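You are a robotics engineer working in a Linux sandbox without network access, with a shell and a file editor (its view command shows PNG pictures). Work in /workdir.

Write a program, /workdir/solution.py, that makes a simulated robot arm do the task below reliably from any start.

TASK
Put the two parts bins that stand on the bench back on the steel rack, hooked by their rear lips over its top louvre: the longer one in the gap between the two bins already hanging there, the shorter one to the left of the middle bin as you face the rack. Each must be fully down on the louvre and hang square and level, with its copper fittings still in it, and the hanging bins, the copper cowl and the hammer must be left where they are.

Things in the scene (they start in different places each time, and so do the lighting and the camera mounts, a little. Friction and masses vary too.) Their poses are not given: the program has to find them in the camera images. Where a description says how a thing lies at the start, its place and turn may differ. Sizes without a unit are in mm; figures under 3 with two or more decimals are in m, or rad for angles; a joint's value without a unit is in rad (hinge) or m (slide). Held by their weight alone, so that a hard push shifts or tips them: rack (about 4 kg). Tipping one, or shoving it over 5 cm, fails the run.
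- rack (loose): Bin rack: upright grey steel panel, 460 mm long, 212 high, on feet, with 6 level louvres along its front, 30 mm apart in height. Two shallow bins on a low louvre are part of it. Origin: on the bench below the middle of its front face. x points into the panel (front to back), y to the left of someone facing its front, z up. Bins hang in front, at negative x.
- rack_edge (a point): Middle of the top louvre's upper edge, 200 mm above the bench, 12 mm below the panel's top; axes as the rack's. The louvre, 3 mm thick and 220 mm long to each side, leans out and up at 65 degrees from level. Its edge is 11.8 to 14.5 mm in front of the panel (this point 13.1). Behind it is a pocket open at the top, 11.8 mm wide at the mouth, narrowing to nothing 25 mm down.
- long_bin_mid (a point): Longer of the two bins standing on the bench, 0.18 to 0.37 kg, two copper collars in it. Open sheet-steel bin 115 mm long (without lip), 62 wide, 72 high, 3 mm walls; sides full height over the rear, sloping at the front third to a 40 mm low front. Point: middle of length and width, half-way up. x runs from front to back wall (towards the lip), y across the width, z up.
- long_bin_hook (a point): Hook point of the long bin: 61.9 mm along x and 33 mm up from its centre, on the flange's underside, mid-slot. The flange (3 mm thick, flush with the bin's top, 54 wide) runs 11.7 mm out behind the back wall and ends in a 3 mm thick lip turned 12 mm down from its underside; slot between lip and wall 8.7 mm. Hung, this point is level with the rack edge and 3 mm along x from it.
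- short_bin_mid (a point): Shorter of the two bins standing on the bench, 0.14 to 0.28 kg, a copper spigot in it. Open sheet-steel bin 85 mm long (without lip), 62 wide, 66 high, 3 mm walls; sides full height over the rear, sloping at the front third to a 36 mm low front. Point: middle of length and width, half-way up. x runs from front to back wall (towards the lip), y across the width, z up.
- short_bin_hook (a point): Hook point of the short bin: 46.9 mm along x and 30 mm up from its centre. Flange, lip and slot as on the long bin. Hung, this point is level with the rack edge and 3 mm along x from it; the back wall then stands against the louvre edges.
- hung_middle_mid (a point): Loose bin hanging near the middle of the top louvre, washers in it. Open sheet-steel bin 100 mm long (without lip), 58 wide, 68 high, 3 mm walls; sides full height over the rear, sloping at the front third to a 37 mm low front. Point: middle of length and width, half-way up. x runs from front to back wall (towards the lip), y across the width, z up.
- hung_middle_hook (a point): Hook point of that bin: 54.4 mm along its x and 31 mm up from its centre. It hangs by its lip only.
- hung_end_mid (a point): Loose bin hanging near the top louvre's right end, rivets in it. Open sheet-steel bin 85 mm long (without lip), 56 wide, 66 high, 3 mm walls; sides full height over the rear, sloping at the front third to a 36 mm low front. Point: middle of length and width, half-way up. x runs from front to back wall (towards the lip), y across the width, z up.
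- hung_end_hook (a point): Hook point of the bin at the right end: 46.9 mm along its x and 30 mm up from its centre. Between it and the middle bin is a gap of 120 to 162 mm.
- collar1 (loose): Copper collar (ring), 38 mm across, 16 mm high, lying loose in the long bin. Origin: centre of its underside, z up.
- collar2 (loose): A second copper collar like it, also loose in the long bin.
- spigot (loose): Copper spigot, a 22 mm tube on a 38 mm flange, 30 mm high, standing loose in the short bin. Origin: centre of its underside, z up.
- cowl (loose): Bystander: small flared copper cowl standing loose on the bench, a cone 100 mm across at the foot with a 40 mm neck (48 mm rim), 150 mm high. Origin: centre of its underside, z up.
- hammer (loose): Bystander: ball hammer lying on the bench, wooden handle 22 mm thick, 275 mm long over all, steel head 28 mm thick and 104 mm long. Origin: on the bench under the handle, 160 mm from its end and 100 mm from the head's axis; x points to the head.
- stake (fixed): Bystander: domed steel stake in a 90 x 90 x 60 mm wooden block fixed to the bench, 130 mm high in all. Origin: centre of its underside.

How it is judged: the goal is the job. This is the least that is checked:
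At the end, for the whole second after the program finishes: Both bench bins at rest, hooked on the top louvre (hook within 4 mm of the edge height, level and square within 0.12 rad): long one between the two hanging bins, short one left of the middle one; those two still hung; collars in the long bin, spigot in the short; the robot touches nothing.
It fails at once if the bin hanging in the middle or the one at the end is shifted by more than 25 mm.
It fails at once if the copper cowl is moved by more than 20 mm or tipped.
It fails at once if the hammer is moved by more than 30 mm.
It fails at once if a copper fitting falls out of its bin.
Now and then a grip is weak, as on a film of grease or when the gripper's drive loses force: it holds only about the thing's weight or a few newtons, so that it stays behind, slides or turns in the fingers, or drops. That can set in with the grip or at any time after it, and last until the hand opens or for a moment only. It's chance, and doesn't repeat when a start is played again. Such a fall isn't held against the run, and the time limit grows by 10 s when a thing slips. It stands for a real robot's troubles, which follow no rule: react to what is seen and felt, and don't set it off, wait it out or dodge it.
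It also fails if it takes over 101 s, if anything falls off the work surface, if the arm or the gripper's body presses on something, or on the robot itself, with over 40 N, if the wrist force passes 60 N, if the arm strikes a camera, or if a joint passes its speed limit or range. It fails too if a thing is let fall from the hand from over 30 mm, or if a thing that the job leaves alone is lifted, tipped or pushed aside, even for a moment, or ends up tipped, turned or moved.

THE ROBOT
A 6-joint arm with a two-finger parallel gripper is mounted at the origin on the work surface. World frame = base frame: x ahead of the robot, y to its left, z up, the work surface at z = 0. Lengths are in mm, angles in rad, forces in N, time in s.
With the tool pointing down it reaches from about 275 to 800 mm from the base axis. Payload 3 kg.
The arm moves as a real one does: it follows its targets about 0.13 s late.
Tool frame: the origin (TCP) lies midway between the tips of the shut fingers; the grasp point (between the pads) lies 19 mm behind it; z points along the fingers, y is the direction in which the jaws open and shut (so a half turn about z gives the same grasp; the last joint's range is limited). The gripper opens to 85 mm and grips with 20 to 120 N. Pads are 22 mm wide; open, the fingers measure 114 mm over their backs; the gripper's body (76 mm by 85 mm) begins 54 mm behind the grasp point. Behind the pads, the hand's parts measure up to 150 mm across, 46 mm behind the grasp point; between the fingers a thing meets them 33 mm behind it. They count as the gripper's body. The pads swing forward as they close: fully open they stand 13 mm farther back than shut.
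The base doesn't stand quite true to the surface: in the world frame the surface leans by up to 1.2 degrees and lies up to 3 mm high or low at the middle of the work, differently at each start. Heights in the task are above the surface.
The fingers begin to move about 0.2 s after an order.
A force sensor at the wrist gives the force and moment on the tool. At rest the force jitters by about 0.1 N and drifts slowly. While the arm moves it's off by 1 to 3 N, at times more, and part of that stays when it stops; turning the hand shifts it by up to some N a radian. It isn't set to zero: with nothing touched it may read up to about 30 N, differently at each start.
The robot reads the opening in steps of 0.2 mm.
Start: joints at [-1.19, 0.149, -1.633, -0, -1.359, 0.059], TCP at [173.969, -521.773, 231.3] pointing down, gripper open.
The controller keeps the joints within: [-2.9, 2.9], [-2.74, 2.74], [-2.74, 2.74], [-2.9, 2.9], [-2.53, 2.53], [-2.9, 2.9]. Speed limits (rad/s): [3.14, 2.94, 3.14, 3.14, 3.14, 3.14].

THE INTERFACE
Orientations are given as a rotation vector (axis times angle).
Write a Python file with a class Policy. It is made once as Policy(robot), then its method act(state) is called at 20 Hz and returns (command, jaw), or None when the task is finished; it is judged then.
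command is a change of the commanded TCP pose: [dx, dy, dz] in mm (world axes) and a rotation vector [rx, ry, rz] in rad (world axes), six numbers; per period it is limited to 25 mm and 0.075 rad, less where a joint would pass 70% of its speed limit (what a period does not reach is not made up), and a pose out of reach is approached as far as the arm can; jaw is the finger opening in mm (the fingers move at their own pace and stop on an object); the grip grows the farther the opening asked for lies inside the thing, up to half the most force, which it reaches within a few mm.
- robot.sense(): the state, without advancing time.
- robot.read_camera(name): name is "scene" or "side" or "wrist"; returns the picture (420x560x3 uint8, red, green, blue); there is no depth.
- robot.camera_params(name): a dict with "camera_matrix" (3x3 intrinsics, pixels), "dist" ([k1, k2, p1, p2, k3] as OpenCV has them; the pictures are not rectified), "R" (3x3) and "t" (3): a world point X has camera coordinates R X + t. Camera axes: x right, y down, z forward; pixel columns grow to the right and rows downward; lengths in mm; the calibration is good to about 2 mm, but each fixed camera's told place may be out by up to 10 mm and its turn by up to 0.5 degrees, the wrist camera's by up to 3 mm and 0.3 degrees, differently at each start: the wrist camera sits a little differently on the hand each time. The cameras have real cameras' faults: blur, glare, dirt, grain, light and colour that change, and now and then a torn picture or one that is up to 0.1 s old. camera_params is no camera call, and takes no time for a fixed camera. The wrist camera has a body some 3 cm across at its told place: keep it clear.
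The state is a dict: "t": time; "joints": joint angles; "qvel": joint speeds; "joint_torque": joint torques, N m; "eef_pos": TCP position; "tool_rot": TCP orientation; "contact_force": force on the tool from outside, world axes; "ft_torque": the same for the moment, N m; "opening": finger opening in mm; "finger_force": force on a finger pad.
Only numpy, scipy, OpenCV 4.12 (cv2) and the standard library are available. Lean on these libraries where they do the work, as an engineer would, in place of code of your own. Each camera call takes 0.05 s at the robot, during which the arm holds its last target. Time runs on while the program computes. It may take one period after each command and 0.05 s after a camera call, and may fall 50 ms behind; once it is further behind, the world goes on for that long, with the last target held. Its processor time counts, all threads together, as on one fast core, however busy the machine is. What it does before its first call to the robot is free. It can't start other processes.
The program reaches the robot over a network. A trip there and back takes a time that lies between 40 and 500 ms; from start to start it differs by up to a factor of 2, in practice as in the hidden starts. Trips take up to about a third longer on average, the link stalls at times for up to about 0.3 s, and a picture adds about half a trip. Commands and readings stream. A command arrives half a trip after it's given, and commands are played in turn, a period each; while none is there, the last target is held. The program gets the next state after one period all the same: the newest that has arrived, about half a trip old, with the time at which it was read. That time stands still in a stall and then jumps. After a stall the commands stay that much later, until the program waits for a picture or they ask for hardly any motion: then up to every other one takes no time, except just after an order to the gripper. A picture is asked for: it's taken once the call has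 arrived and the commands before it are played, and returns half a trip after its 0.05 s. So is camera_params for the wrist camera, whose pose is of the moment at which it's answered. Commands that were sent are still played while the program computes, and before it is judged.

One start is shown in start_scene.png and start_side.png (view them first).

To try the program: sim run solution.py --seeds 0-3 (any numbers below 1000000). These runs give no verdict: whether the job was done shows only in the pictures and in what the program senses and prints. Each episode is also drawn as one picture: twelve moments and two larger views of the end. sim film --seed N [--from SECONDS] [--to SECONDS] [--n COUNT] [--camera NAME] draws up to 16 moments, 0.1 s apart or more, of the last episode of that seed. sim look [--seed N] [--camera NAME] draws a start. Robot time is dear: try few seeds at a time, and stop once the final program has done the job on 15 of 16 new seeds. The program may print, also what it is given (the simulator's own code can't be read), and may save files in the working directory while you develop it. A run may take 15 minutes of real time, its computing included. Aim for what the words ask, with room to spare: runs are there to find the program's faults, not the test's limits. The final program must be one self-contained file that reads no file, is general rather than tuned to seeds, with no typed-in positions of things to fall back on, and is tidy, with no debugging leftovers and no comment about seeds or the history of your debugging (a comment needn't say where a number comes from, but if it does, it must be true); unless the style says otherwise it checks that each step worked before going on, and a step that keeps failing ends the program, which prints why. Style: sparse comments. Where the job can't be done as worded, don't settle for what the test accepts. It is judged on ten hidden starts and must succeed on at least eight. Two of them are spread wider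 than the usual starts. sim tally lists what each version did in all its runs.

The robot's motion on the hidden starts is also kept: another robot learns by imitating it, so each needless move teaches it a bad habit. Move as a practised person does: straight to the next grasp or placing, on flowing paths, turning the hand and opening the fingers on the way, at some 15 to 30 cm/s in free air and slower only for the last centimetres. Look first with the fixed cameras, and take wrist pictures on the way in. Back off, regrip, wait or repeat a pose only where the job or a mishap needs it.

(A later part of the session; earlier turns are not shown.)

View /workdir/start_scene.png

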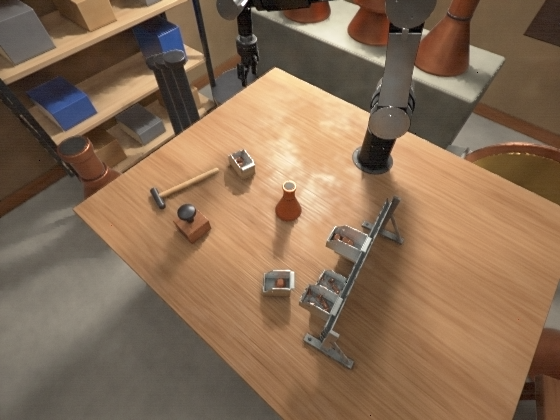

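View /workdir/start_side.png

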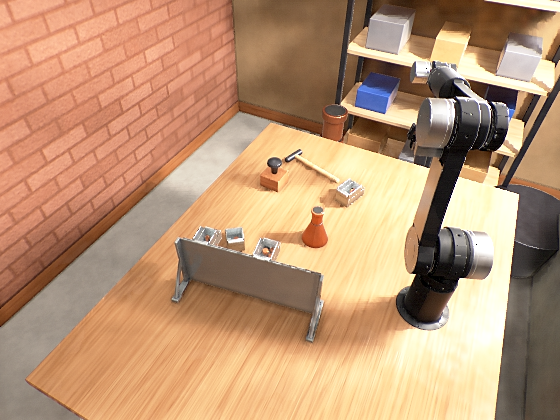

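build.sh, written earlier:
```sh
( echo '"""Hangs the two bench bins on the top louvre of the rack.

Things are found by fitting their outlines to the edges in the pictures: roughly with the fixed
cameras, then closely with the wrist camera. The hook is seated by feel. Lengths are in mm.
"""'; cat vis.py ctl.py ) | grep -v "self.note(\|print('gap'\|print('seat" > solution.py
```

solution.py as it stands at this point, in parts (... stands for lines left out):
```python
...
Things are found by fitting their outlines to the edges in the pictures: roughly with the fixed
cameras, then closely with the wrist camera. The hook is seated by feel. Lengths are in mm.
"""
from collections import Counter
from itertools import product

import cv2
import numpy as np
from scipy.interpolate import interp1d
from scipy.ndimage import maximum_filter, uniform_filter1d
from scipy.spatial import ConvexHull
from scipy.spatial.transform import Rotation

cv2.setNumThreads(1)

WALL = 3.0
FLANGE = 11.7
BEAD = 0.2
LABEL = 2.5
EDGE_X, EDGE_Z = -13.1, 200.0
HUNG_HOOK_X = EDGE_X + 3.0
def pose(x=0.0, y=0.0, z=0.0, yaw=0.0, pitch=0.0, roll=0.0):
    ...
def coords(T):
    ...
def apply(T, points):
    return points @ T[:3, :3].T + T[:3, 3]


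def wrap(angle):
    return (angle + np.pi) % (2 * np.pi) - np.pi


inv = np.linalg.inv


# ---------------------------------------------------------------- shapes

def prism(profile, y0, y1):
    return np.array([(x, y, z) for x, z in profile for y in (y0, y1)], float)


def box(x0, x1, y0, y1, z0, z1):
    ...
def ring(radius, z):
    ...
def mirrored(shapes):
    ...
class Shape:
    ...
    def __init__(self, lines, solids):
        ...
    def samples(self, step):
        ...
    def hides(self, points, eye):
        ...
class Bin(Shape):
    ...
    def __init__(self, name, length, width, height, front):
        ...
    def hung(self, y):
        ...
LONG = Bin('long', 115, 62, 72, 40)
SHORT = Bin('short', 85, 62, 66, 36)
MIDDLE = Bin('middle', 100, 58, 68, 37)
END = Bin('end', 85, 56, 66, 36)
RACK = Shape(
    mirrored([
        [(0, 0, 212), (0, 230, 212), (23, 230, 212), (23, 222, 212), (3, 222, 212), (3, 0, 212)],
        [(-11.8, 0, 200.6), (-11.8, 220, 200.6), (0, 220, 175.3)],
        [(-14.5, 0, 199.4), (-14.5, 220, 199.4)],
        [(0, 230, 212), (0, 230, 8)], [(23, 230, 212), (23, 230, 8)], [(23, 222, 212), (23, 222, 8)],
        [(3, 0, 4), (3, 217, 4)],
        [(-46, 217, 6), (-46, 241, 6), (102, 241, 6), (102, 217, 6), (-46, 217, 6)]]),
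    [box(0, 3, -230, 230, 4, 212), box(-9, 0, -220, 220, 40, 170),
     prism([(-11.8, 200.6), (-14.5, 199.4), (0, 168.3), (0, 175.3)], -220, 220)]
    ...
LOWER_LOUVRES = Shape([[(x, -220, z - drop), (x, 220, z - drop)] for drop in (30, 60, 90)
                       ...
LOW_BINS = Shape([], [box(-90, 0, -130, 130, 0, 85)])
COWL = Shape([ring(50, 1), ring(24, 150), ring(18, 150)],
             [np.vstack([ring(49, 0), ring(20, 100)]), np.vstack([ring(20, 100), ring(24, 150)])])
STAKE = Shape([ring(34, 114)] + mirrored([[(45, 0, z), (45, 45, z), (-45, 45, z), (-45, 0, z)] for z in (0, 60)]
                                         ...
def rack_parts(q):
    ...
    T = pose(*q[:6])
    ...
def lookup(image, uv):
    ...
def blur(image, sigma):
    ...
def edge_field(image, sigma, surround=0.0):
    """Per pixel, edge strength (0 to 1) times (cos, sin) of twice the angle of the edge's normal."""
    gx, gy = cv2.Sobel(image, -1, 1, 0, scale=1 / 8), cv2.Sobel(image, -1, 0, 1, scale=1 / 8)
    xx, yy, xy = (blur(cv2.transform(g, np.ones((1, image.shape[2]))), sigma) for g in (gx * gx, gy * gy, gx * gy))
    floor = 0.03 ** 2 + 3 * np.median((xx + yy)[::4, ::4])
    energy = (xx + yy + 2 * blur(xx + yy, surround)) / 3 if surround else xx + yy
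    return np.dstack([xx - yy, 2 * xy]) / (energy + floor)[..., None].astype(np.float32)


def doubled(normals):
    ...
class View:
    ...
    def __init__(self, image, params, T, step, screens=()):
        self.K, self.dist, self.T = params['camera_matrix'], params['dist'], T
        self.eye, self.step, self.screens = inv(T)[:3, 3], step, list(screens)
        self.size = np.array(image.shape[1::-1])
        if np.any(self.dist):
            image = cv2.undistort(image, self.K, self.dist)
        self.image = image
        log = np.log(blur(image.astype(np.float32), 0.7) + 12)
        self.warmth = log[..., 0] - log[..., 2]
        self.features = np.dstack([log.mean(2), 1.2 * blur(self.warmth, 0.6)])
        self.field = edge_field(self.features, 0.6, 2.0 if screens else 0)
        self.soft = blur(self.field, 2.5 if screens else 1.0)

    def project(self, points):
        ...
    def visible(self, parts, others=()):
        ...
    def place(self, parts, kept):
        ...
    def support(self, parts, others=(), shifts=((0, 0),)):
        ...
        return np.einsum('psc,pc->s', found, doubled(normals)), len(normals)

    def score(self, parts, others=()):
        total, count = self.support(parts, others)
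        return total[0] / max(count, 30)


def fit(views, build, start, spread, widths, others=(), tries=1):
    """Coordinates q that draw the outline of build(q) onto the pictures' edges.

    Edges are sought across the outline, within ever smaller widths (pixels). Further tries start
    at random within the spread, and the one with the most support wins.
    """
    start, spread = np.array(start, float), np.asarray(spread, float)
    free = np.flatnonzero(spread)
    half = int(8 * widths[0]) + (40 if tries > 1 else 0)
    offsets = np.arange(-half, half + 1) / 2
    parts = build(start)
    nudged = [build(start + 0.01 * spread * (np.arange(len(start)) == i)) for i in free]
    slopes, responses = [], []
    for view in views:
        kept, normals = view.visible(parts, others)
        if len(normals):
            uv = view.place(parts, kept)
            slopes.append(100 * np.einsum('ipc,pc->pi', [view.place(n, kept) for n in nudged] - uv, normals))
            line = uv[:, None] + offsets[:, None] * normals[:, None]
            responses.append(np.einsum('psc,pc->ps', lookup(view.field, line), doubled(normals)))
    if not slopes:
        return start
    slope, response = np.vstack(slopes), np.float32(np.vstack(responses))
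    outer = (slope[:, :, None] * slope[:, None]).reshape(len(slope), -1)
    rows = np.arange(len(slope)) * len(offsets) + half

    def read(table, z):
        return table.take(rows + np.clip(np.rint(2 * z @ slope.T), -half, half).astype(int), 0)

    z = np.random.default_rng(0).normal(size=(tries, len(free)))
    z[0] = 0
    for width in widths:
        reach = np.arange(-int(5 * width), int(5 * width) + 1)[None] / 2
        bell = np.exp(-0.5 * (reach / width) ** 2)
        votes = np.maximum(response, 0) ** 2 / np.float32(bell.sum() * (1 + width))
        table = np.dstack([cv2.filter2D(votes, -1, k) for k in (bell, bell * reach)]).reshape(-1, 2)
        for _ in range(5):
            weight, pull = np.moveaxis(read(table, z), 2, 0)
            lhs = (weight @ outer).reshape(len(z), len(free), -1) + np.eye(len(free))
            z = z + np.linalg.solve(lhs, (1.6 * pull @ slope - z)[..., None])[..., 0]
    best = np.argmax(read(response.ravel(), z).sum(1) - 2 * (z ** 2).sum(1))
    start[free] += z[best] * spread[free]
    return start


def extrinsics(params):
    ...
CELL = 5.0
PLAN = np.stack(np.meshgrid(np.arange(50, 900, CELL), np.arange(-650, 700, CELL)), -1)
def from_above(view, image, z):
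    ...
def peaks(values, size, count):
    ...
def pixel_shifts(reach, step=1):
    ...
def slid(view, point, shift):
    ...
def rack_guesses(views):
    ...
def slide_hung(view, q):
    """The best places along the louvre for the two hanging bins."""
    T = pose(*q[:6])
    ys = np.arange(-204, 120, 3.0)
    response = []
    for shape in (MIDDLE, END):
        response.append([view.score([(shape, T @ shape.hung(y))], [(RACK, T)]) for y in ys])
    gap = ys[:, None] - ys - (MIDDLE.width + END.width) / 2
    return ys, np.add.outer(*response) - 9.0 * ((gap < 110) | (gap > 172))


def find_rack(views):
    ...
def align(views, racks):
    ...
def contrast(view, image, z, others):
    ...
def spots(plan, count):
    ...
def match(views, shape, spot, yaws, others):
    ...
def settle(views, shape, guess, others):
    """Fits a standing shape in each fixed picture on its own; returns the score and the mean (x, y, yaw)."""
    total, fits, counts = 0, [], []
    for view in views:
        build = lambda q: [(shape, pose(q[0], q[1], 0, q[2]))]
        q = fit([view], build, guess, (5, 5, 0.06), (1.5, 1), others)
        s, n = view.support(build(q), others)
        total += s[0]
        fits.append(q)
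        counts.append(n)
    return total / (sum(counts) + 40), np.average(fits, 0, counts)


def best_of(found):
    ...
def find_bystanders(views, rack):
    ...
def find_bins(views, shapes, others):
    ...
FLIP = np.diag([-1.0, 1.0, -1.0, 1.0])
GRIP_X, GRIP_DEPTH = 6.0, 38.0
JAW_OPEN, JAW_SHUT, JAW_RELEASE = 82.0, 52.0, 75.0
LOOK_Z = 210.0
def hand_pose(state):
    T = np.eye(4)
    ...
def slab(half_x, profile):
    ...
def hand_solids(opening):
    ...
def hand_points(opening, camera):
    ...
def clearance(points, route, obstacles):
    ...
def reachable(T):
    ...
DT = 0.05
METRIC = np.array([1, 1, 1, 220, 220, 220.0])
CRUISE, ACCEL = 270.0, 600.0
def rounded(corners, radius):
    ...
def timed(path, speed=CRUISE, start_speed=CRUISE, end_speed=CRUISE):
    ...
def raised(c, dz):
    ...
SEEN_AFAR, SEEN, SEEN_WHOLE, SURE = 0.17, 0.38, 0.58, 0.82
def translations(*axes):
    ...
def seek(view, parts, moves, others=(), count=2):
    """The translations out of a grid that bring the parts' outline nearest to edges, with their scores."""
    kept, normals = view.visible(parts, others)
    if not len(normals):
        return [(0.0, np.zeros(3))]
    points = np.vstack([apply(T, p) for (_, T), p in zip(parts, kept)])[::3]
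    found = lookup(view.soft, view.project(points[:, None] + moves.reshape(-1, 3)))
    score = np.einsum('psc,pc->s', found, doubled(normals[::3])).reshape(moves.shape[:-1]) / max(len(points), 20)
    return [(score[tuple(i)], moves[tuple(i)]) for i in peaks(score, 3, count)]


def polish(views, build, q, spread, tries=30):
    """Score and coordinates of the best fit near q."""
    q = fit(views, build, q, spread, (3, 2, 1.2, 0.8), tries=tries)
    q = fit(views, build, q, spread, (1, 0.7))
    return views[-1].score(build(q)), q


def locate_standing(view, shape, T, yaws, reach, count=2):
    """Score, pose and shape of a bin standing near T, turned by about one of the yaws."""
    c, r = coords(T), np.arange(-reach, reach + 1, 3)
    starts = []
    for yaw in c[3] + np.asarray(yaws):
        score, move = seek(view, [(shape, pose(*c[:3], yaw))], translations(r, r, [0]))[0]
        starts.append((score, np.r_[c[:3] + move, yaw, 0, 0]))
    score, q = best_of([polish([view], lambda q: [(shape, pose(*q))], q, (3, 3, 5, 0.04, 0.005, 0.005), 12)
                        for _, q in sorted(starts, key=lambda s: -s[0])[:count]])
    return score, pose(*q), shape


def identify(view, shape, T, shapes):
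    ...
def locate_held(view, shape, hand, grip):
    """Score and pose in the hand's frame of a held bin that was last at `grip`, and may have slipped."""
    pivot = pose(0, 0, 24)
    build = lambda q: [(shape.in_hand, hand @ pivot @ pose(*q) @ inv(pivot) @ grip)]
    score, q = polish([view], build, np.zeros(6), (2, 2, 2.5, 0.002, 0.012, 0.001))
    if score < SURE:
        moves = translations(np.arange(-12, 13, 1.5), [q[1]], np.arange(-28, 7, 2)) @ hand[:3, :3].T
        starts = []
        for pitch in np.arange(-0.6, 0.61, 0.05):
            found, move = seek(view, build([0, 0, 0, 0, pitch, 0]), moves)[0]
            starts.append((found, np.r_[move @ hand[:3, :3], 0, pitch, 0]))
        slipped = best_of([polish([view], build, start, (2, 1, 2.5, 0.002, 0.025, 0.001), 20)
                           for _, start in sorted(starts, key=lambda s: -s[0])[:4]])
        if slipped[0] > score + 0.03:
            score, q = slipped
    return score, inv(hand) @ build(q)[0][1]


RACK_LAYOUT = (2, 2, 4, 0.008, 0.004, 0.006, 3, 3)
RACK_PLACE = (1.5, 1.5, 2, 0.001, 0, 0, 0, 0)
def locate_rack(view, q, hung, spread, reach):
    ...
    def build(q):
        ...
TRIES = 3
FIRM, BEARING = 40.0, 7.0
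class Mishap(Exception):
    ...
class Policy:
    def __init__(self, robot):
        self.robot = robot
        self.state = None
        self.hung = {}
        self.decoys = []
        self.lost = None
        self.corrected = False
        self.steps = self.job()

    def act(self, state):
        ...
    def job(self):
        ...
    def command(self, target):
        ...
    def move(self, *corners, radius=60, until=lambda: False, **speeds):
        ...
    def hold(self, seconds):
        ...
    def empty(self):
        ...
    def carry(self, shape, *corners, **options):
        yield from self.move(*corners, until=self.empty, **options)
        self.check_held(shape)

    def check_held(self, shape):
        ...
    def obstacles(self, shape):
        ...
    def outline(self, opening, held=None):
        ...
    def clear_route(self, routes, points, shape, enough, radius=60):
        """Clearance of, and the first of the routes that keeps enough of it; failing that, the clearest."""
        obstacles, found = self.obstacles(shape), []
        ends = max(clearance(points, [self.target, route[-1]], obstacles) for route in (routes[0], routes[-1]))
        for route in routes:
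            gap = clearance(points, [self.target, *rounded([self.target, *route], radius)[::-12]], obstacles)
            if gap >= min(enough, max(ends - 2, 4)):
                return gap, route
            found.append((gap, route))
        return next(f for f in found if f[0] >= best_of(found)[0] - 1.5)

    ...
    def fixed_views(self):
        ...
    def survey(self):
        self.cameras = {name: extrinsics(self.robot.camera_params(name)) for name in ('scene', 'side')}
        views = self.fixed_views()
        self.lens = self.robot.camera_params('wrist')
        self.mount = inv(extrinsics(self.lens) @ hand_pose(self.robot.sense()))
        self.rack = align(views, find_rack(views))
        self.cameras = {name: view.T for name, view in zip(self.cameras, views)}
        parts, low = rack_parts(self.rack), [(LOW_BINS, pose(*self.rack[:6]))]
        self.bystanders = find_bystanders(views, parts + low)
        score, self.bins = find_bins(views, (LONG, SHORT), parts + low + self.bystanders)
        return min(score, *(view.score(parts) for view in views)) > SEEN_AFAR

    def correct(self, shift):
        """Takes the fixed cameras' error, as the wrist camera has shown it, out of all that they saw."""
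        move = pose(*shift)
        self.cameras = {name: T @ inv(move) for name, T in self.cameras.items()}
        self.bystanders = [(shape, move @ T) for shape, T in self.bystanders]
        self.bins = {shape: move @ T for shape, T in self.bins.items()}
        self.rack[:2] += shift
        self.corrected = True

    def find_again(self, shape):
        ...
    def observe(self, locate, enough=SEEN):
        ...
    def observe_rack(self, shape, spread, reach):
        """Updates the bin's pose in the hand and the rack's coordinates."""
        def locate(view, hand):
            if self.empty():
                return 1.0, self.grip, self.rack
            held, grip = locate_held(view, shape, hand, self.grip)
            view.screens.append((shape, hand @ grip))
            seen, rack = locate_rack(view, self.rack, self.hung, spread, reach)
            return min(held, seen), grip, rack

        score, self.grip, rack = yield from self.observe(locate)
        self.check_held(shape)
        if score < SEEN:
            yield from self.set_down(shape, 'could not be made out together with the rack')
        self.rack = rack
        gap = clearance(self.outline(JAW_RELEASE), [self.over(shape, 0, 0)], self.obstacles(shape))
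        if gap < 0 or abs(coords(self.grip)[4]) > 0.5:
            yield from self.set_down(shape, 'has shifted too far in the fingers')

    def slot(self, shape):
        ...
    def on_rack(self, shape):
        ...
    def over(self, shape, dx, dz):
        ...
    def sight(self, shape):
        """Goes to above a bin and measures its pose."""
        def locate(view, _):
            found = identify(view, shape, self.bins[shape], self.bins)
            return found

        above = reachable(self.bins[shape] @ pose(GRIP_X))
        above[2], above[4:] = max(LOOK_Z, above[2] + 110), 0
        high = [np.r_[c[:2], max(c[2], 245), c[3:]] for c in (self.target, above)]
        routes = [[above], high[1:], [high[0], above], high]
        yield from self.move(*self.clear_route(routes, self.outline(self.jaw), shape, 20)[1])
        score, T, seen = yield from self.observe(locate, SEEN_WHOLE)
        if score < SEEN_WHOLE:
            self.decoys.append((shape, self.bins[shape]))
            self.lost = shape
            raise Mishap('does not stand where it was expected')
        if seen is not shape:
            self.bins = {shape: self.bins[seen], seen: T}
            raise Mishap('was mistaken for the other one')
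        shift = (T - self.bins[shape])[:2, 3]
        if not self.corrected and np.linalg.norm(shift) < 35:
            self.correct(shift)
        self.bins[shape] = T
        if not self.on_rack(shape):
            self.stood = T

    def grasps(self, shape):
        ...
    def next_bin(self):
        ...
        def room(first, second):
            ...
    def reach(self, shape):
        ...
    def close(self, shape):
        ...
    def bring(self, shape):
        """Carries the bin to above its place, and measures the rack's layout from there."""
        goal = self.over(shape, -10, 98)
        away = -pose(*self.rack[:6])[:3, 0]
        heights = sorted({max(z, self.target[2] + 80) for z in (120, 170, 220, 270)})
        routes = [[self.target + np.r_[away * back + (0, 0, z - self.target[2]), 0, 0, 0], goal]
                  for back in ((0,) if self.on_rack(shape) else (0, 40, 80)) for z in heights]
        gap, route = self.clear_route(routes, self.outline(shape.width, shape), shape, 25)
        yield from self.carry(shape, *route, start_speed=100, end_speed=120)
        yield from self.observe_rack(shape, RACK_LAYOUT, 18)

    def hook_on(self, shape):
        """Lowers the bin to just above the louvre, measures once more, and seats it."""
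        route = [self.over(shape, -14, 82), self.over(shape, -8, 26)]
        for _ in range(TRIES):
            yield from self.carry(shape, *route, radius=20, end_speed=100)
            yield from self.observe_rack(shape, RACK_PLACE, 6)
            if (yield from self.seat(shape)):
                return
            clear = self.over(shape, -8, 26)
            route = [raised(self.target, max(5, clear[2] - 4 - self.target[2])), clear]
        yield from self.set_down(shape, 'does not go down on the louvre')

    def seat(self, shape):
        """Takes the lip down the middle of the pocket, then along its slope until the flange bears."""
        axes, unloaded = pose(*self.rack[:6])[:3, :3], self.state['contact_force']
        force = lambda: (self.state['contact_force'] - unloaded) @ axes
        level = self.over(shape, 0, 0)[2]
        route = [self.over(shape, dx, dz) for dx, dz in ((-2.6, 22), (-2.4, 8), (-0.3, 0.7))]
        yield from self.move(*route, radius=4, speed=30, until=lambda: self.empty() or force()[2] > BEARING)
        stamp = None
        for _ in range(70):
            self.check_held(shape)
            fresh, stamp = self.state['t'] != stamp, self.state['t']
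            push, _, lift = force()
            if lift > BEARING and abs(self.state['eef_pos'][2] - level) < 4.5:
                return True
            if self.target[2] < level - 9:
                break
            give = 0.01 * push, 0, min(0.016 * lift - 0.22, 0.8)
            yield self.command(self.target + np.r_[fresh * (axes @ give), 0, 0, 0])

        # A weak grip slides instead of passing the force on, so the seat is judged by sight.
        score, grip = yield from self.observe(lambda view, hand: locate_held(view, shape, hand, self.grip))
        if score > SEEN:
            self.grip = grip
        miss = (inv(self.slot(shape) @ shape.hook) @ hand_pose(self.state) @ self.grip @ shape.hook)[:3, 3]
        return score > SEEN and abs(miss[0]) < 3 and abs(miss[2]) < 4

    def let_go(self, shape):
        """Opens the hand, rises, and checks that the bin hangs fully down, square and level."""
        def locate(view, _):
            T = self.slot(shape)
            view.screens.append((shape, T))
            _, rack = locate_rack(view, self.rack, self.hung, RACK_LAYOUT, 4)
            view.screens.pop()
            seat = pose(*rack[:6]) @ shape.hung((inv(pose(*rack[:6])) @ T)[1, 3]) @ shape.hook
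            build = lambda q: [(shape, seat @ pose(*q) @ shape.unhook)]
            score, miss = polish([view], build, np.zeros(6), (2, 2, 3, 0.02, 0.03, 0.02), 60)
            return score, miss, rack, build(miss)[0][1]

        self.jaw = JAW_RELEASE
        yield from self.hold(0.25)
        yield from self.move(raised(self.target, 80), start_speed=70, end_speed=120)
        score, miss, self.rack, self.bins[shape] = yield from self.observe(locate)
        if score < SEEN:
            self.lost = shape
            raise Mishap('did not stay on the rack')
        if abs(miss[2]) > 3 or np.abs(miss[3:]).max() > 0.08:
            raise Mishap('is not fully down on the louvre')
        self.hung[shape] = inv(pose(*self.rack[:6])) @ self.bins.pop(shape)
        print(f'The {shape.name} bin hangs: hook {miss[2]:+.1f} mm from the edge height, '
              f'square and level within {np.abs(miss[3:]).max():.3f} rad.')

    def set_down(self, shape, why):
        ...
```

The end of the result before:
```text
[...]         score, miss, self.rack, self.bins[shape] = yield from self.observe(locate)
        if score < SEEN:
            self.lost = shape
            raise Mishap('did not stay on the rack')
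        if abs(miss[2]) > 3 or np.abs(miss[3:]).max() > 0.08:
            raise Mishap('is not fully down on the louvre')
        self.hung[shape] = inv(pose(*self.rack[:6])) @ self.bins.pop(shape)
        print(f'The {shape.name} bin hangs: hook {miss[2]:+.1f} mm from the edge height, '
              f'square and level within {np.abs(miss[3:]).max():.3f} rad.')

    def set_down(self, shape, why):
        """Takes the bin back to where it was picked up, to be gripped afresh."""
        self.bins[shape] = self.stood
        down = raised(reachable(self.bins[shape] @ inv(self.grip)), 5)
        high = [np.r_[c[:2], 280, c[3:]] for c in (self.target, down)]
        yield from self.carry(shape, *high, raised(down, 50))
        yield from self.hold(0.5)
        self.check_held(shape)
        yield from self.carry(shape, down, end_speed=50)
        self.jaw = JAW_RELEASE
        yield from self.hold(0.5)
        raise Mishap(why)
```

```bash
cd /workdir; bash build.sh; python3 - <<'E'
s=open('solution.py').read()
def rep(a,b,n=1):
    global s
    assert s.count(a)==n,(a,s.count(a)); s=s.replace(a,b)
rep("        self.image = image\n","")
rep("def fit(views, build","def fit(view, build")
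rep("onto the pictures' edges","onto the picture's edges")
a=s.index("    nudged = [build(start");b=s.index("    outer = (slope")
s=s[:a]+'''    kept, normals = view.visible(parts, others)
    if not len(normals):
        return start
    uv = view.place(parts, kept)
    nudged = [view.place(build(start + 0.01 * spread * (np.arange(len(start)) == i)), kept) for i in free]
    slope = 100 * np.einsum('ipc,pc->pi', nudged - uv, normals)
    across = lookup(view.field, uv[:, None] + offsets[:, None] * normals[:, None])
    response = np.float32(np.einsum('psc,pc->ps', across, doubled(normals)))
'''+s[b:]
s=s.replace("fit([v],","fit(v,").replace("fit([view],","fit(view,").replace("polish([view],","polish(view,").replace("polish(views,","polish(view,").replace("fit(views,","fit(view,").replace("views[-1].score","view.score")
rep("edge strength (0 to 1) times","edge strength (up to about 1) times")
rep('''        def locate(view, _):
            found = identify(view, shape, self.bins[shape], self.bins)
            return found

''','')
rep("""        score, T, seen = yield from self.observe(locate, SEEN_WHOLE)
""","""        score, T, seen = yield from self.observe(
            lambda view, _: identify(view, shape, self.bins[shape], self.bins), SEEN_WHOLE)
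""")
rep("""        if seen is not shape:
            self.bins = {shape: self.bins[seen], seen: T}
            raise Mishap('was mistaken for the other one')
        shift = (T - self.bins[shape])[:2, 3]
        if not self.corrected and np.linalg.norm(shift) < 35:
            self.correct(shift)
""","""        shift = (T - self.bins[shape])[:2, 3]
        if self.stood is None and np.linalg.norm(shift) < 35:
            self.correct(shift)
        if seen is not shape:
            self.bins = {shape: self.bins[seen], seen: T}
            raise Mishap('was mistaken for the other one')
""")
rep("        self.corrected = True\n","")
rep("        self.corrected = False\n","        self.stood = None\n")
rep("""        score, self.grip, rack = yield from self.observe(locate)
        self.check_held(shape)
""","""        score, self.grip, rack = yield from self.observe(locate)
        if self.empty():
            return
""")
rep("""        yield from self.observe_rack(shape, RACK_LAYOUT, 18)
""","""        yield from self.observe_rack(shape, RACK_LAYOUT, 18)
        self.check_held(shape)
""")
rep('''        """Lowers the bin to just above the louvre, measures once more, and seats it."""
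''','''        """Lowers the bin to just above the louvre, measures once more, and seats it.

        A bin that slips out here may catch on the louvre; let_go finds that out.
        """
''')
rep("""            yield from self.carry(shape, *route, radius=20, end_speed=100)
            yield from self.observe_rack(shape, RACK_PLACE, 6)
            if (yield from self.seat(shape)):
""","""            if (yield from self.move(*route, radius=20, end_speed=100, until=self.empty)):
                yield from self.observe_rack(shape, RACK_PLACE, 6)
            if self.empty() or (yield from self.seat(shape)):
""")
rep("""            self.check_held(shape)
            fresh,""","""            fresh,""")
rep("if lift > BEARING and abs(self.state['eef_pos'][2] - level) < 4.5:","if self.empty() or (lift > BEARING and abs(self.state['eef_pos'][2] - level) < 4.5):")
rep("""        yield from self.move(raised(self.target, 80), start_speed=70, end_speed=120)
        score, miss, self.rack, self.bins[shape] = yield from self.observe(locate)
        if score < SEEN:""","""        rise = max(self.slot(shape)[2, 3] + shape.height + 40 - self.target[2], 5)
        yield from self.move(raised(self.target, rise), start_speed=70, end_speed=120)
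        score, miss, self.rack, self.bins[shape] = yield from self.observe(locate, SEEN + 0.1)
        if score < SEEN + 0.1:""")
rep("gap, route = self.clear_route(routes, self.outline(shape.width","_, route = self.clear_route(routes, self.outline(shape.width")
rep('"""Clearance of, and the first of the routes that keeps enough of it; failing that, the clearest."""','"""Clearance and route: the first route that keeps clear enough, or else the clearest."""')
rep("inv = np.linalg.inv\n\n\n","")
rep("import numpy as np\n","import numpy as np\nfrom numpy.linalg import inv\n")
open('solution.py','w').write(s)
E
sed -n 305,725p solution.py; awk 'length>120' solution.py | wc -l
```

```bash
cd /workdir; sim run solution.py --seeds 1000-1007
```

```text

def pixel_shifts(reach, step=1):
    r = np.arange(-reach, reach + 1, step)
    return np.stack(np.meshgrid(r, r), -1).reshape(-1, 2)


def slid(view, point, shift):
    """The level displacement of a point that moves its image by shift."""
    uv = view.project(point + np.array([[0, 0, 0], [1, 0, 0], [0, 1, 0]]))
    return np.linalg.solve((uv[1:] - uv[0]).T, shift)


def rack_guesses(views):
    """Places where all cameras see a line as long as the rack's top, at its height."""
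    plans = [blur(edge_field(from_above(v, v.features, 206), 0.6), 1.5) for v in views]
    yaws = np.radians(np.arange(0, 180, 3))
    scores = []
    for yaw in yaws:
        normal = np.array([np.cos(yaw), np.sin(yaw)])
        line = np.zeros((97, 97), np.float32)
        end = 225 / CELL * np.array([-normal[1], normal[0]])
        cv2.line(line, np.int32((48 - end).round()), np.int32((48 + end).round()), 1.0)
        response = np.min([p @ doubled(normal).astype(np.float32) for p in plans], 0)
        scores.append(cv2.filter2D(response, -1, line / line.sum(), borderType=cv2.BORDER_CONSTANT))
    scores = np.array(scores)
    return [(*PLAN[r, c], yaws[scores[:, r, c].argmax()]) for r, c in peaks(scores.max(0), 21, 3)]


def slide_hung(view, q):
    """The best places along the louvre for the two hanging bins."""
    T = pose(*q[:6])
    ys = np.arange(-204, 120, 3.0)
    response = []
    for shape in (MIDDLE, END):
        response.append([view.score([(shape, T @ shape.hung(y))], [(RACK, T)]) for y in ys])
    gap = ys[:, None] - ys - (MIDDLE.width + END.width) / 2
    return ys, np.add.outer(*response) - 9.0 * ((gap < 110) | (gap > 172))


def find_rack(views):
    """The rack's coordinates as each camera sees them."""
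    best = (-np.inf,)
    for x, y, yaw in rack_guesses(views):
        for turn in (0, np.pi):
            total, found = 0, []
            for view in views:
                grid = np.stack(np.meshgrid(np.arange(-24, 25, 4), np.arange(-60, 61, 5)), -1).reshape(-1, 2)
                options = []
                for a in yaw + turn + np.radians([-2, 0, 2]):
                    T = pose(x, y, 0, a)
                    moves = grid @ T[:2, :2].T
                    kept, normals = view.visible([(RACK, T)])
                    uv = view.project(apply(T, kept[0])[:, None] + np.c_[moves, 0 * moves[:, 0]])
                    s = np.einsum('psc,pc->s', lookup(view.soft, uv), doubled(normals)) / len(normals)
                    options.append((s.max(), np.r_[(x, y) + moves[s.argmax()], 0, a, 0, 0]))
                score, q = max(options, key=lambda o: o[0])
                total += score
                found.append(q)
            best = max(best, (total, found), key=lambda b: b[0])
    found = [fit(v, lambda q: [(RACK, pose(*q))], q, (20, 20, 0, 0.05, 0, 0), (2, 1.2))
             for v, q in zip(views, best[1])]
    slides = [slide_hung(v, q) for v, q in zip(views, found)]
    total = sum(blur(s, 1.0) for _, s in slides)
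    hung = slides[0][0][list(np.unravel_index(total.argmax(), total.shape))]
    return [fit(v, rack_parts, np.r_[q, hung], (20, 20, 0, 0.05, 0, 0, 4, 4), (1.5, 1))
            for v, q in zip(views, found)]


def align(views, racks):
    """Shifts the fixed cameras so that they agree on where the rack stands."""
    mean = np.mean(racks, 0)
    for view, q in zip(views, racks):
        view.T = view.T @ pose(*(q[:2] - mean[:2]))
        view.eye = inv(view.T)[:3, 3]
    return mean


def contrast(view, image, z, others):
    """Plan of how far a quantity stands out from the bench around it; zero where the sight is blocked."""
    plan = from_above(view, image, z)
    level = cv2.medianBlur(np.clip(plan * 40 + 30, 0, 255).astype(np.uint8), 51)
    clear = np.ones(view.size[::-1], np.float32)
    for shape, T in others:
        outline = cv2.convexHull(np.int32(view.project(apply(T, shape.corners))))
        cv2.fillConvexPoly(clear, outline, 0.0)
    return (plan - (level - 29.5) / 40) * from_above(view, clear, z)


def spots(plan, count):
    reach = np.linalg.norm(PLAN, axis=2)
    return [PLAN[r, c] for r, c in peaks(blur(plan, 3.5) * ((reach > 250) & (reach < 850)), 13, count)]


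def match(views, shape, spot, yaws, others):
    """Score and (x, y, yaw) of a shape standing near a spot, for each yaw."""
    grid = pixel_shifts(32, 4).astype(float)
    found = []
    for yaw in yaws:
        parts = [(shape, pose(*spot, 0, yaw))]
        total, count = 0, 0
        for view in views:
            uv = view.project(np.c_[spot + np.vstack([grid, (0, 0)]), np.full(len(grid) + 1, 50)])
            s, n = view.support(parts, others, uv[:-1] - uv[-1])
            total, count = total + maximum_filter(s.reshape(17, 17), 3).ravel() + 0.1 * s, count + 1.1 * n
        found.append((total.max() / (count + 40), np.r_[spot + grid[total.argmax()], yaw]))
    return found


def settle(views, shape, guess, others):
    """Fits a standing shape in each fixed picture on its own; returns the score and the mean (x, y, yaw)."""
    total, fits, counts = 0, [], []
    for view in views:
        build = lambda q: [(shape, pose(q[0], q[1], 0, q[2]))]
        q = fit(view, build, guess, (5, 5, 0.06), (1.5, 1), others)
        s, n = view.support(build(q), others)
        total += s[0]
        fits.append(q)
        counts.append(n)
    return total / (sum(counts) + 40), np.average(fits, 0, counts)


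def best_of(found):
    return max(found, key=lambda f: f[0])


def find_bystanders(views, rack):
    red = sum(contrast(v, v.features[..., 1], 40, rack) for v in views)
    dark = np.min([-contrast(v, v.features[..., 0], 115, rack) for v in views], 0)
    parts = []
    for shape, places, yaws in ((COWL, spots(red, 4), [0]), (STAKE, spots(dark, 5), np.radians(range(0, 90, 10)))):
        _, q = best_of([f for spot in places for f in match(views, shape, spot, yaws, rack)])
        _, q = best_of(match(views, shape, q[:2], q[2:], rack))
        parts.append((shape, pose(q[0], q[1], 0, q[2])))
    return parts


def find_bins(views, shapes, others):
    """The poses of the given bins, standing on the bench, after the lowest of their scores."""
    grey = sum(np.maximum(-contrast(v, v.warmth, 45, others), 0) for v in views)
    yaws = np.radians(range(0, 360, 12))
    rough = []
    for spot in spots(grey, 5):
        rough.append((*best_of(match(views, SHORT, spot, yaws[::2], others)), spot))
    options = {shape: [] for shape in shapes}
    for _, q, spot in sorted(rough, key=lambda r: -r[0])[:3]:
        for shape in shapes:
            found = match(views, shape, (spot + q[:2]) / 2, yaws, others)
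            values = np.array([f[0] for f in found])
            tops = np.flatnonzero(values == maximum_filter(values, 7, mode='wrap'))
            for i in tops[np.argsort(-values[tops])[:2]]:
                options[shape].append(settle(views, shape, found[i][1], others))
    apart = lambda pick: len(pick) < 2 or np.linalg.norm(pick[0][1][:2] - pick[1][1][:2]) > 60
    picks = [pick for pick in product(*options.values()) if apart(pick)]
    pick = max(picks, key=lambda pick: sum(f[0] for f in pick), default=[(0.0, np.zeros(3))] * len(shapes))
    return min(f[0] for f in pick), {shape: pose(q[0], q[1], 0, q[2]) for shape, (_, q) in zip(shapes, pick)}


# ---------------------------------------------------------------- the hand
# The hand's frame has its origin at the TCP, z up the fingers and x away from the wrist camera.

FLIP = np.diag([-1.0, 1.0, -1.0, 1.0])
GRIP_X, GRIP_DEPTH = 6.0, 38.0
JAW_OPEN, JAW_SHUT, JAW_RELEASE = 82.0, 52.0, 75.0
LOOK_Z = 210.0


def hand_pose(state):
    T = np.eye(4)
    T[:3, :3], T[:3, 3] = Rotation.from_rotvec(state['tool_rot']).as_matrix(), state['eef_pos']
    return T @ FLIP


def slab(half_x, profile):
    return np.array([(x, y, z) for y, z in profile for x in (-half_x, half_x)], float)


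def hand_solids(opening):
    y, z = opening / 2, 13 * (opening / 85) ** 2.5
    return mirrored([slab(12, [(y + 1, z - 1), (y + 10, z - 1), (y + 16, z + 34), (y + 1, z + 40)]),
                     slab(18, [(y + 1, z + 46), (y + 13, z + 46), (y + 5, z + 75), (y - 14, z + 75)]),
                     slab(13, [(y + 12, z + 44), (y + 34, z + 44), (y + 34, z + 62), (y / 2 + 50, 112), (25, 112)])]
                    ) + [box(-20, 20, -43, 43, 83, 130)]


def hand_points(opening, camera):
    body = [box(-39, 39, -43, 43, z, z + 25) for z in range(75, 230, 50)]
    lens = camera + 16 * np.vstack([np.eye(3), -np.eye(3)])
    solids = hand_solids(opening) + body
    return np.vstack([*solids, *((s + np.roll(s, k, 0)) / 2 for s in solids for k in (1, 2)), lens])


def clearance(points, route, obstacles):
    """Least distance between points carried along a route and the obstacles' hulls."""
    cloud = np.vstack([apply(pose(*c), points) for c in route])
    gaps = []
    for shape, T in obstacles:
        local = apply(inv(T), cloud)
        gaps.append((local @ shape.hull[:, :3].T + shape.hull[:, 3]).max(1).min())
    return min(gaps)


def reachable(T):
    """Coordinates of a hand pose, with the yaw in the span that the last joint can turn through."""
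    c = coords(T)
    behind = np.arctan2(c[1], c[0]) + np.pi
    c[3] = behind + np.clip(wrap(c[3] - behind), -2.85, 2.85)
    return c


# ---------------------------------------------------------------- paths

DT = 0.05
METRIC = np.array([1, 1, 1, 220, 220, 220.0])
CRUISE, ACCEL = 270.0, 600.0


def rounded(corners, radius):
    """Closely spaced points along a polyline with rounded corners."""
    corners = np.array(corners) * METRIC
    points = [corners[:1]]
    for before, at, after in zip(corners, corners[1:], corners[2:]):
        a, b = (at + (p - at) * min(0.5 if inner else 0.9, radius / (np.linalg.norm(p - at) + 1e-9))
                for p, inner in ((before, len(points) > 1), (after, len(points) < len(corners) - 2)))
        u = np.linspace(0, 1, 40)[:, None]
        points.append((1 - u) ** 2 * a + 2 * u * (1 - u) * at + u ** 2 * b)
    points = np.vstack(points + [corners[-1:]])
    s = np.r_[0, np.cumsum(np.linalg.norm(np.diff(points, axis=0), axis=1) + 1e-9)]
    return interp1d(s, points, axis=0)(np.linspace(0, s[-1], max(int(s[-1]), 20))) / METRIC


def timed(path, speed=CRUISE, start_speed=CRUISE, end_speed=CRUISE):
    """One pose per period along a path; start and end speed hold over its first and last 10 mm."""
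    steps = np.diff(path * METRIC, axis=0)
    ds = np.linalg.norm(steps, axis=1) + 1e-9
    s = np.r_[0, np.cumsum(ds)]
    bend = np.linalg.norm(np.diff(steps / ds[:, None], axis=0), axis=1) / ds[1:]
    v = np.r_[0, np.minimum(speed, np.sqrt(1.5 * ACCEL / (bend + 1e-9))), 0]
    v = np.minimum(v, np.where(s < 10, start_speed, CRUISE))
    v = np.minimum(v, np.where(s > s[-1] - 10, end_speed, CRUISE))
    v = np.sqrt((v ** 2 + 2 * ACCEL * np.abs(s[:, None] - s)).min(1))
    t = np.r_[0, np.cumsum(2 * ds / (v[1:] + v[:-1] + 1e-6))]
    poses = interp1d(t, path, axis=0)(np.linspace(0, t[-1], int(t[-1] / DT) + 2))
    return uniform_filter1d(np.vstack([poses, poses[-1:]]), 3, axis=0, mode='nearest')


def raised(c, dz):
    return c + np.array([0, 0, dz, 0, 0, 0])


# ---------------------------------------------------------------- finding things from close by

# Edge scores: enough in a fixed picture, in a wrist picture, for a bin standing free, and beyond doubt.
SEEN_AFAR, SEEN, SEEN_WHOLE, SURE = 0.17, 0.38, 0.58, 0.82


def translations(*axes):
    return np.stack(np.meshgrid(*axes, indexing='ij'), -1).astype(float)


def seek(view, parts, moves, others=(), count=2):
    """The translations out of a grid that bring the parts' outline nearest to edges, with their scores."""
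    kept, normals = view.visible(parts, others)
    if not len(normals):
        return [(0.0, np.zeros(3))]
    points = np.vstack([apply(T, p) for (_, T), p in zip(parts, kept)])[::3]
    found = lookup(view.soft, view.project(points[:, None] + moves.reshape(-1, 3)))
    score = np.einsum('psc,pc->s', found, doubled(normals[::3])).reshape(moves.shape[:-1]) / max(len(points), 20)
    return [(score[tuple(i)], moves[tuple(i)]) for i in peaks(score, 3, count)]


def polish(view, build, q, spread, tries=30):
    """Score and coordinates of the best fit near q."""
    q = fit(view, build, q, spread, (3, 2, 1.2, 0.8), tries=tries)
    q = fit(view, build, q, spread, (1, 0.7))
    return view.score(build(q)), q


def locate_standing(view, shape, T, yaws, reach, count=2):
    """Score, pose and shape of a bin standing near T, turned by about one of the yaws."""
    c, r = coords(T), np.arange(-reach, reach + 1, 3)
    starts = []
    for yaw in c[3] + np.asarray(yaws):
        score, move = seek(view, [(shape, pose(*c[:3], yaw))], translations(r, r, [0]))[0]
        starts.append((score, np.r_[c[:3] + move, yaw, 0, 0]))
    score, q = best_of([polish(view, lambda q: [(shape, pose(*q))], q, (3, 3, 5, 0.04, 0.005, 0.005), 12)
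                        for _, q in sorted(starts, key=lambda s: -s[0])[:count]])
    return score, pose(*q), shape


def identify(view, shape, T, shapes):
    """Score, pose and shape of the bin near T. It may be another one than thought, or face the other way."""
    found = locate_standing(view, shape, T, np.radians([-12, -6, 0, 6, 12]), 36)
    if found[0] < SURE:
        found = best_of([found, locate_standing(view, shape, T, np.radians(range(0, 360, 12)), 54)])
    level = pose(*found[1][:2, 3], T[2, 3], coords(found[1])[3])
    return best_of([found] + [locate_standing(view, other, level, [turn], 30, 1)
                              for other in shapes for turn in (0, np.pi) if turn or other is not shape])


def locate_held(view, shape, hand, grip):
    """Score and pose in the hand's frame of a held bin that was last at `grip`, and may have slipped."""
    pivot = pose(0, 0, 24)
    build = lambda q: [(shape.in_hand, hand @ pivot @ pose(*q) @ inv(pivot) @ grip)]
    score, q = polish(view, build, np.zeros(6), (2, 2, 2.5, 0.002, 0.012, 0.001))
    if score < SURE:
        moves = translations(np.arange(-12, 13, 1.5), [q[1]], np.arange(-28, 7, 2)) @ hand[:3, :3].T
        starts = []
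        for pitch in np.arange(-0.6, 0.61, 0.05):
            found, move = seek(view, build([0, 0, 0, 0, pitch, 0]), moves)[0]
            starts.append((found, np.r_[move @ hand[:3, :3], 0, pitch, 0]))
        slipped = best_of([polish(view, build, start, (2, 1, 2.5, 0.002, 0.025, 0.001), 20)
                           for _, start in sorted(starts, key=lambda s: -s[0])[:4]])
        if slipped[0] > score + 0.03:
            score, q = slipped
    return score, inv(hand) @ build(q)[0][1]


RACK_LAYOUT = (2, 2, 4, 0.008, 0.004, 0.006, 3, 3)
RACK_PLACE = (1.5, 1.5, 2, 0.001, 0, 0, 0, 0)


def locate_rack(view, q, hung, spread, reach):
    """Score and coordinates of the rack, seen along with the bins hung on it so far (poses in its frame)."""
    def build(q):
        T = pose(*q[:6])
        return rack_parts(q) + [(LOWER_LOUVRES, T)] + [(shape, T @ P) for shape, P in hung.items()]

    r = np.arange(-reach, reach + 1, 2)
    moves = seek(view, build(q), translations(r, r, r[::2] / 2))
    return best_of([polish(view, build, q + np.r_[move, np.zeros(5)], spread, 40) for _, move in moves])


# ---------------------------------------------------------------- the job

TRIES = 3
FIRM, BEARING = 40.0, 7.0


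class Mishap(Exception):
    """A step did not work."""


class Policy:
    def __init__(self, robot):
        self.robot = robot
        self.state = None
        self.hung = {}
        self.decoys = []
        self.lost = None
        self.stood = None
        self.steps = self.job()

    def act(self, state):
        self.state = state
        return next(self.steps, None)

    def job(self):
        self.target, self.jaw = reachable(hand_pose(self.state)), JAW_OPEN
        self.home = self.target
        if not any(self.survey() for _ in range(4)):
            print('Stopped: the fixed cameras do not show the rack and both bins.')
            return
        mishaps = Counter()
        while self.bins:
            shape = self.lost or self.next_bin()
            try:
                if self.lost:
                    yield from self.find_again(shape)
                yield from self.reach(shape)
                yield from self.close(shape)
                yield from self.bring(shape)
                yield from self.hook_on(shape)
                yield from self.let_go(shape)
            except Mishap as why:
                print(f'The {shape.name} bin {why}.')
                mishaps[shape, str(why)] += 1
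                if mishaps[shape, str(why)] == TRIES:
                    print(f'Stopped: this happened {TRIES} times.')
                    return

    # Moving

    def command(self, target):
        turn = Rotation.from_matrix(pose(*target)[:3, :3] @ pose(*self.target)[:3, :3].T).as_rotvec()
        step = np.r_[target[:3] - self.target[:3], turn]
        self.target = np.array(target)
        return step, self.jaw

    def move(self, *corners, radius=60, until=lambda: False, **speeds):
        """Follows a route; brakes on it and returns False as soon as `until` holds."""
        poses = timed(rounded([self.target, *corners], radius), **speeds)
        for i, target in enumerate(poses):
            yield self.command(target)
            if until():
                ahead = np.minimum(i + np.array([0.7, 1.1, 1.25]), len(poses) - 1)
                for target in interp1d(range(len(poses)), poses, axis=0)(ahead):
                    yield self.command(target)
                return False
        return True

    def hold(self, seconds):
        for _ in range(round(seconds / DT)):
            yield self.command(self.target)

    def empty(self):
        return self.state['opening'] < JAW_SHUT + 5

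    def carry(self, shape, *corners, **options):
        yield from self.move(*corners, until=self.empty, **options)
        self.check_held(shape)

    def check_held(self, shape):
        if self.empty():
            if np.linalg.norm((hand_pose(self.state) @ self.grip - self.bins[shape])[:2, 3]) > 30:
                self.lost = shape
            raise Mishap('slipped out of the fingers')

    def obstacles(self, shape):
        T = pose(*self.rack[:6])
        return (rack_parts(self.rack) + self.bystanders + [(LOW_BINS, T)]
                + [(other, T @ P) for other, P in self.hung.items()]
0
```

```text
seed 1000: ran (31.65 s, 3.65 s of it while the program computed)
  peaks (forces smoothed over 0.04 s; joint_speed as a share of its limit): {'wrist_N': 13.97, 'joint_speed': 0.32}
  printed:
    The short bin hangs: hook -0.6 mm from the edge height, square and level within 0.006 rad.
    The long bin hangs: hook +0.6 mm from the edge height, square and level within 0.016 rad.
seed 1001: ran (36.89 s, 3.44 s of it while the program computed)
  peaks (forces smoothed over 0.04 s; joint_speed as a share of its limit): {'wrist_N': 17.37, 'joint_speed': 0.27}
  printed:
    The long bin slipped out of the fingers.
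    The long bin hangs: hook +0.7 mm from the edge height, square and level within 0.012 rad.
    The short bin hangs: hook +0.5 mm from the edge height, square and level within 0.005 rad.
seed 1002: ran (33.8 s, 3.43 s of it while the program computed)
  peaks (forces smoothed over 0.04 s; joint_speed as a share of its limit): {'wrist_N': 15.28, 'joint_speed': 0.32}
  printed:
    The long bin hangs: hook -0.1 mm from the edge height, square and level within 0.009 rad.
    The short bin hangs: hook -0.0 mm from the edge height, square and level within 0.006 rad.
seed 1003: ran (32.49 s, 3.57 s of it while the program computed)
  peaks (forces smoothed over 0.04 s; joint_speed as a share of its limit): {'wrist_N': 12.45, 'joint_speed': 0.36}
  printed:
    The long bin hangs: hook +0.6 mm from the edge height, square and level within 0.009 rad.
    The short bin hangs: hook +0.8 mm from the edge height, square and level within 0.004 rad.
seed 1004: ran (32.15 s, 3.92 s of it while the program computed)
  peaks (forces smoothed over 0.04 s; joint_speed as a share of its limit): {'wrist_N': 17.61, 'joint_speed': 0.34}
  printed:
    The long bin hangs: hook +0.5 mm from the edge height, square and level within 0.009 rad.
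    The short bin hangs: hook -0.5 mm from the edge height, square and level within 0.004 rad.
seed 1005: ran (51.19 s, 4.19 s of it while the program computed)
  peaks (forces smoothed over 0.04 s; joint_speed as a share of its limit): {'wrist_N': 20.9, 'joint_speed': 0.41}
  printed:
    The short bin is not fully down on the louvre.
    The short bin hangs: hook +0.6 mm from the edge height, square and level within 0.006 rad.
    The long bin hangs: hook +0.5 mm from the edge height, square and level within 0.011 rad.
seed 1006: ran (34.34 s, 3.33 s of it while the program computed)
  peaks (forces smoothed over 0.04 s; joint_speed as a share of its limit): {'wrist_N': 17.34, 'joint_speed': 0.35}
  printed:
    The short bin hangs: hook +0.0 mm from the edge height, square and level within 0.006 rad.
    The long bin hangs: hook -0.1 mm from the edge height, square and level within 0.006 rad.
seed 1007: ran (38.77 s, 6.12 s of it while the program computed)
  peaks (forces smoothed over 0.04 s; joint_speed as a share of its limit): {'wrist_N': 23.76, 'joint_speed': 0.31}
  printed:
    The long bin does not stand where it was expected.
    The long bin hangs: hook -0.4 mm from the edge height, square and level within 0.010 rad.
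    The short bin hangs: hook +0.5 mm from the edge height, square and level within 0.012 rad.
seed 1000 drawn, picture: /workdir/pics/film_62_1000.png
seed 1001 drawn, picture: /workdir/pics/film_62_1001.png
seed 1002 drawn, picture: /workdir/pics/film_62_1002.png
seed 1003 drawn, picture: /workdir/pics/film_62_1003.png
seed 1004 drawn, picture: /workdir/pics/film_62_1004.png
seed 1005 drawn, picture: /workdir/pics/film_62_1005.png
seed 1006 drawn, picture: /workdir/pics/film_62_1006.png
seed 1007 drawn, picture: /workdir/pics/film_62_1007.png
8 run
```

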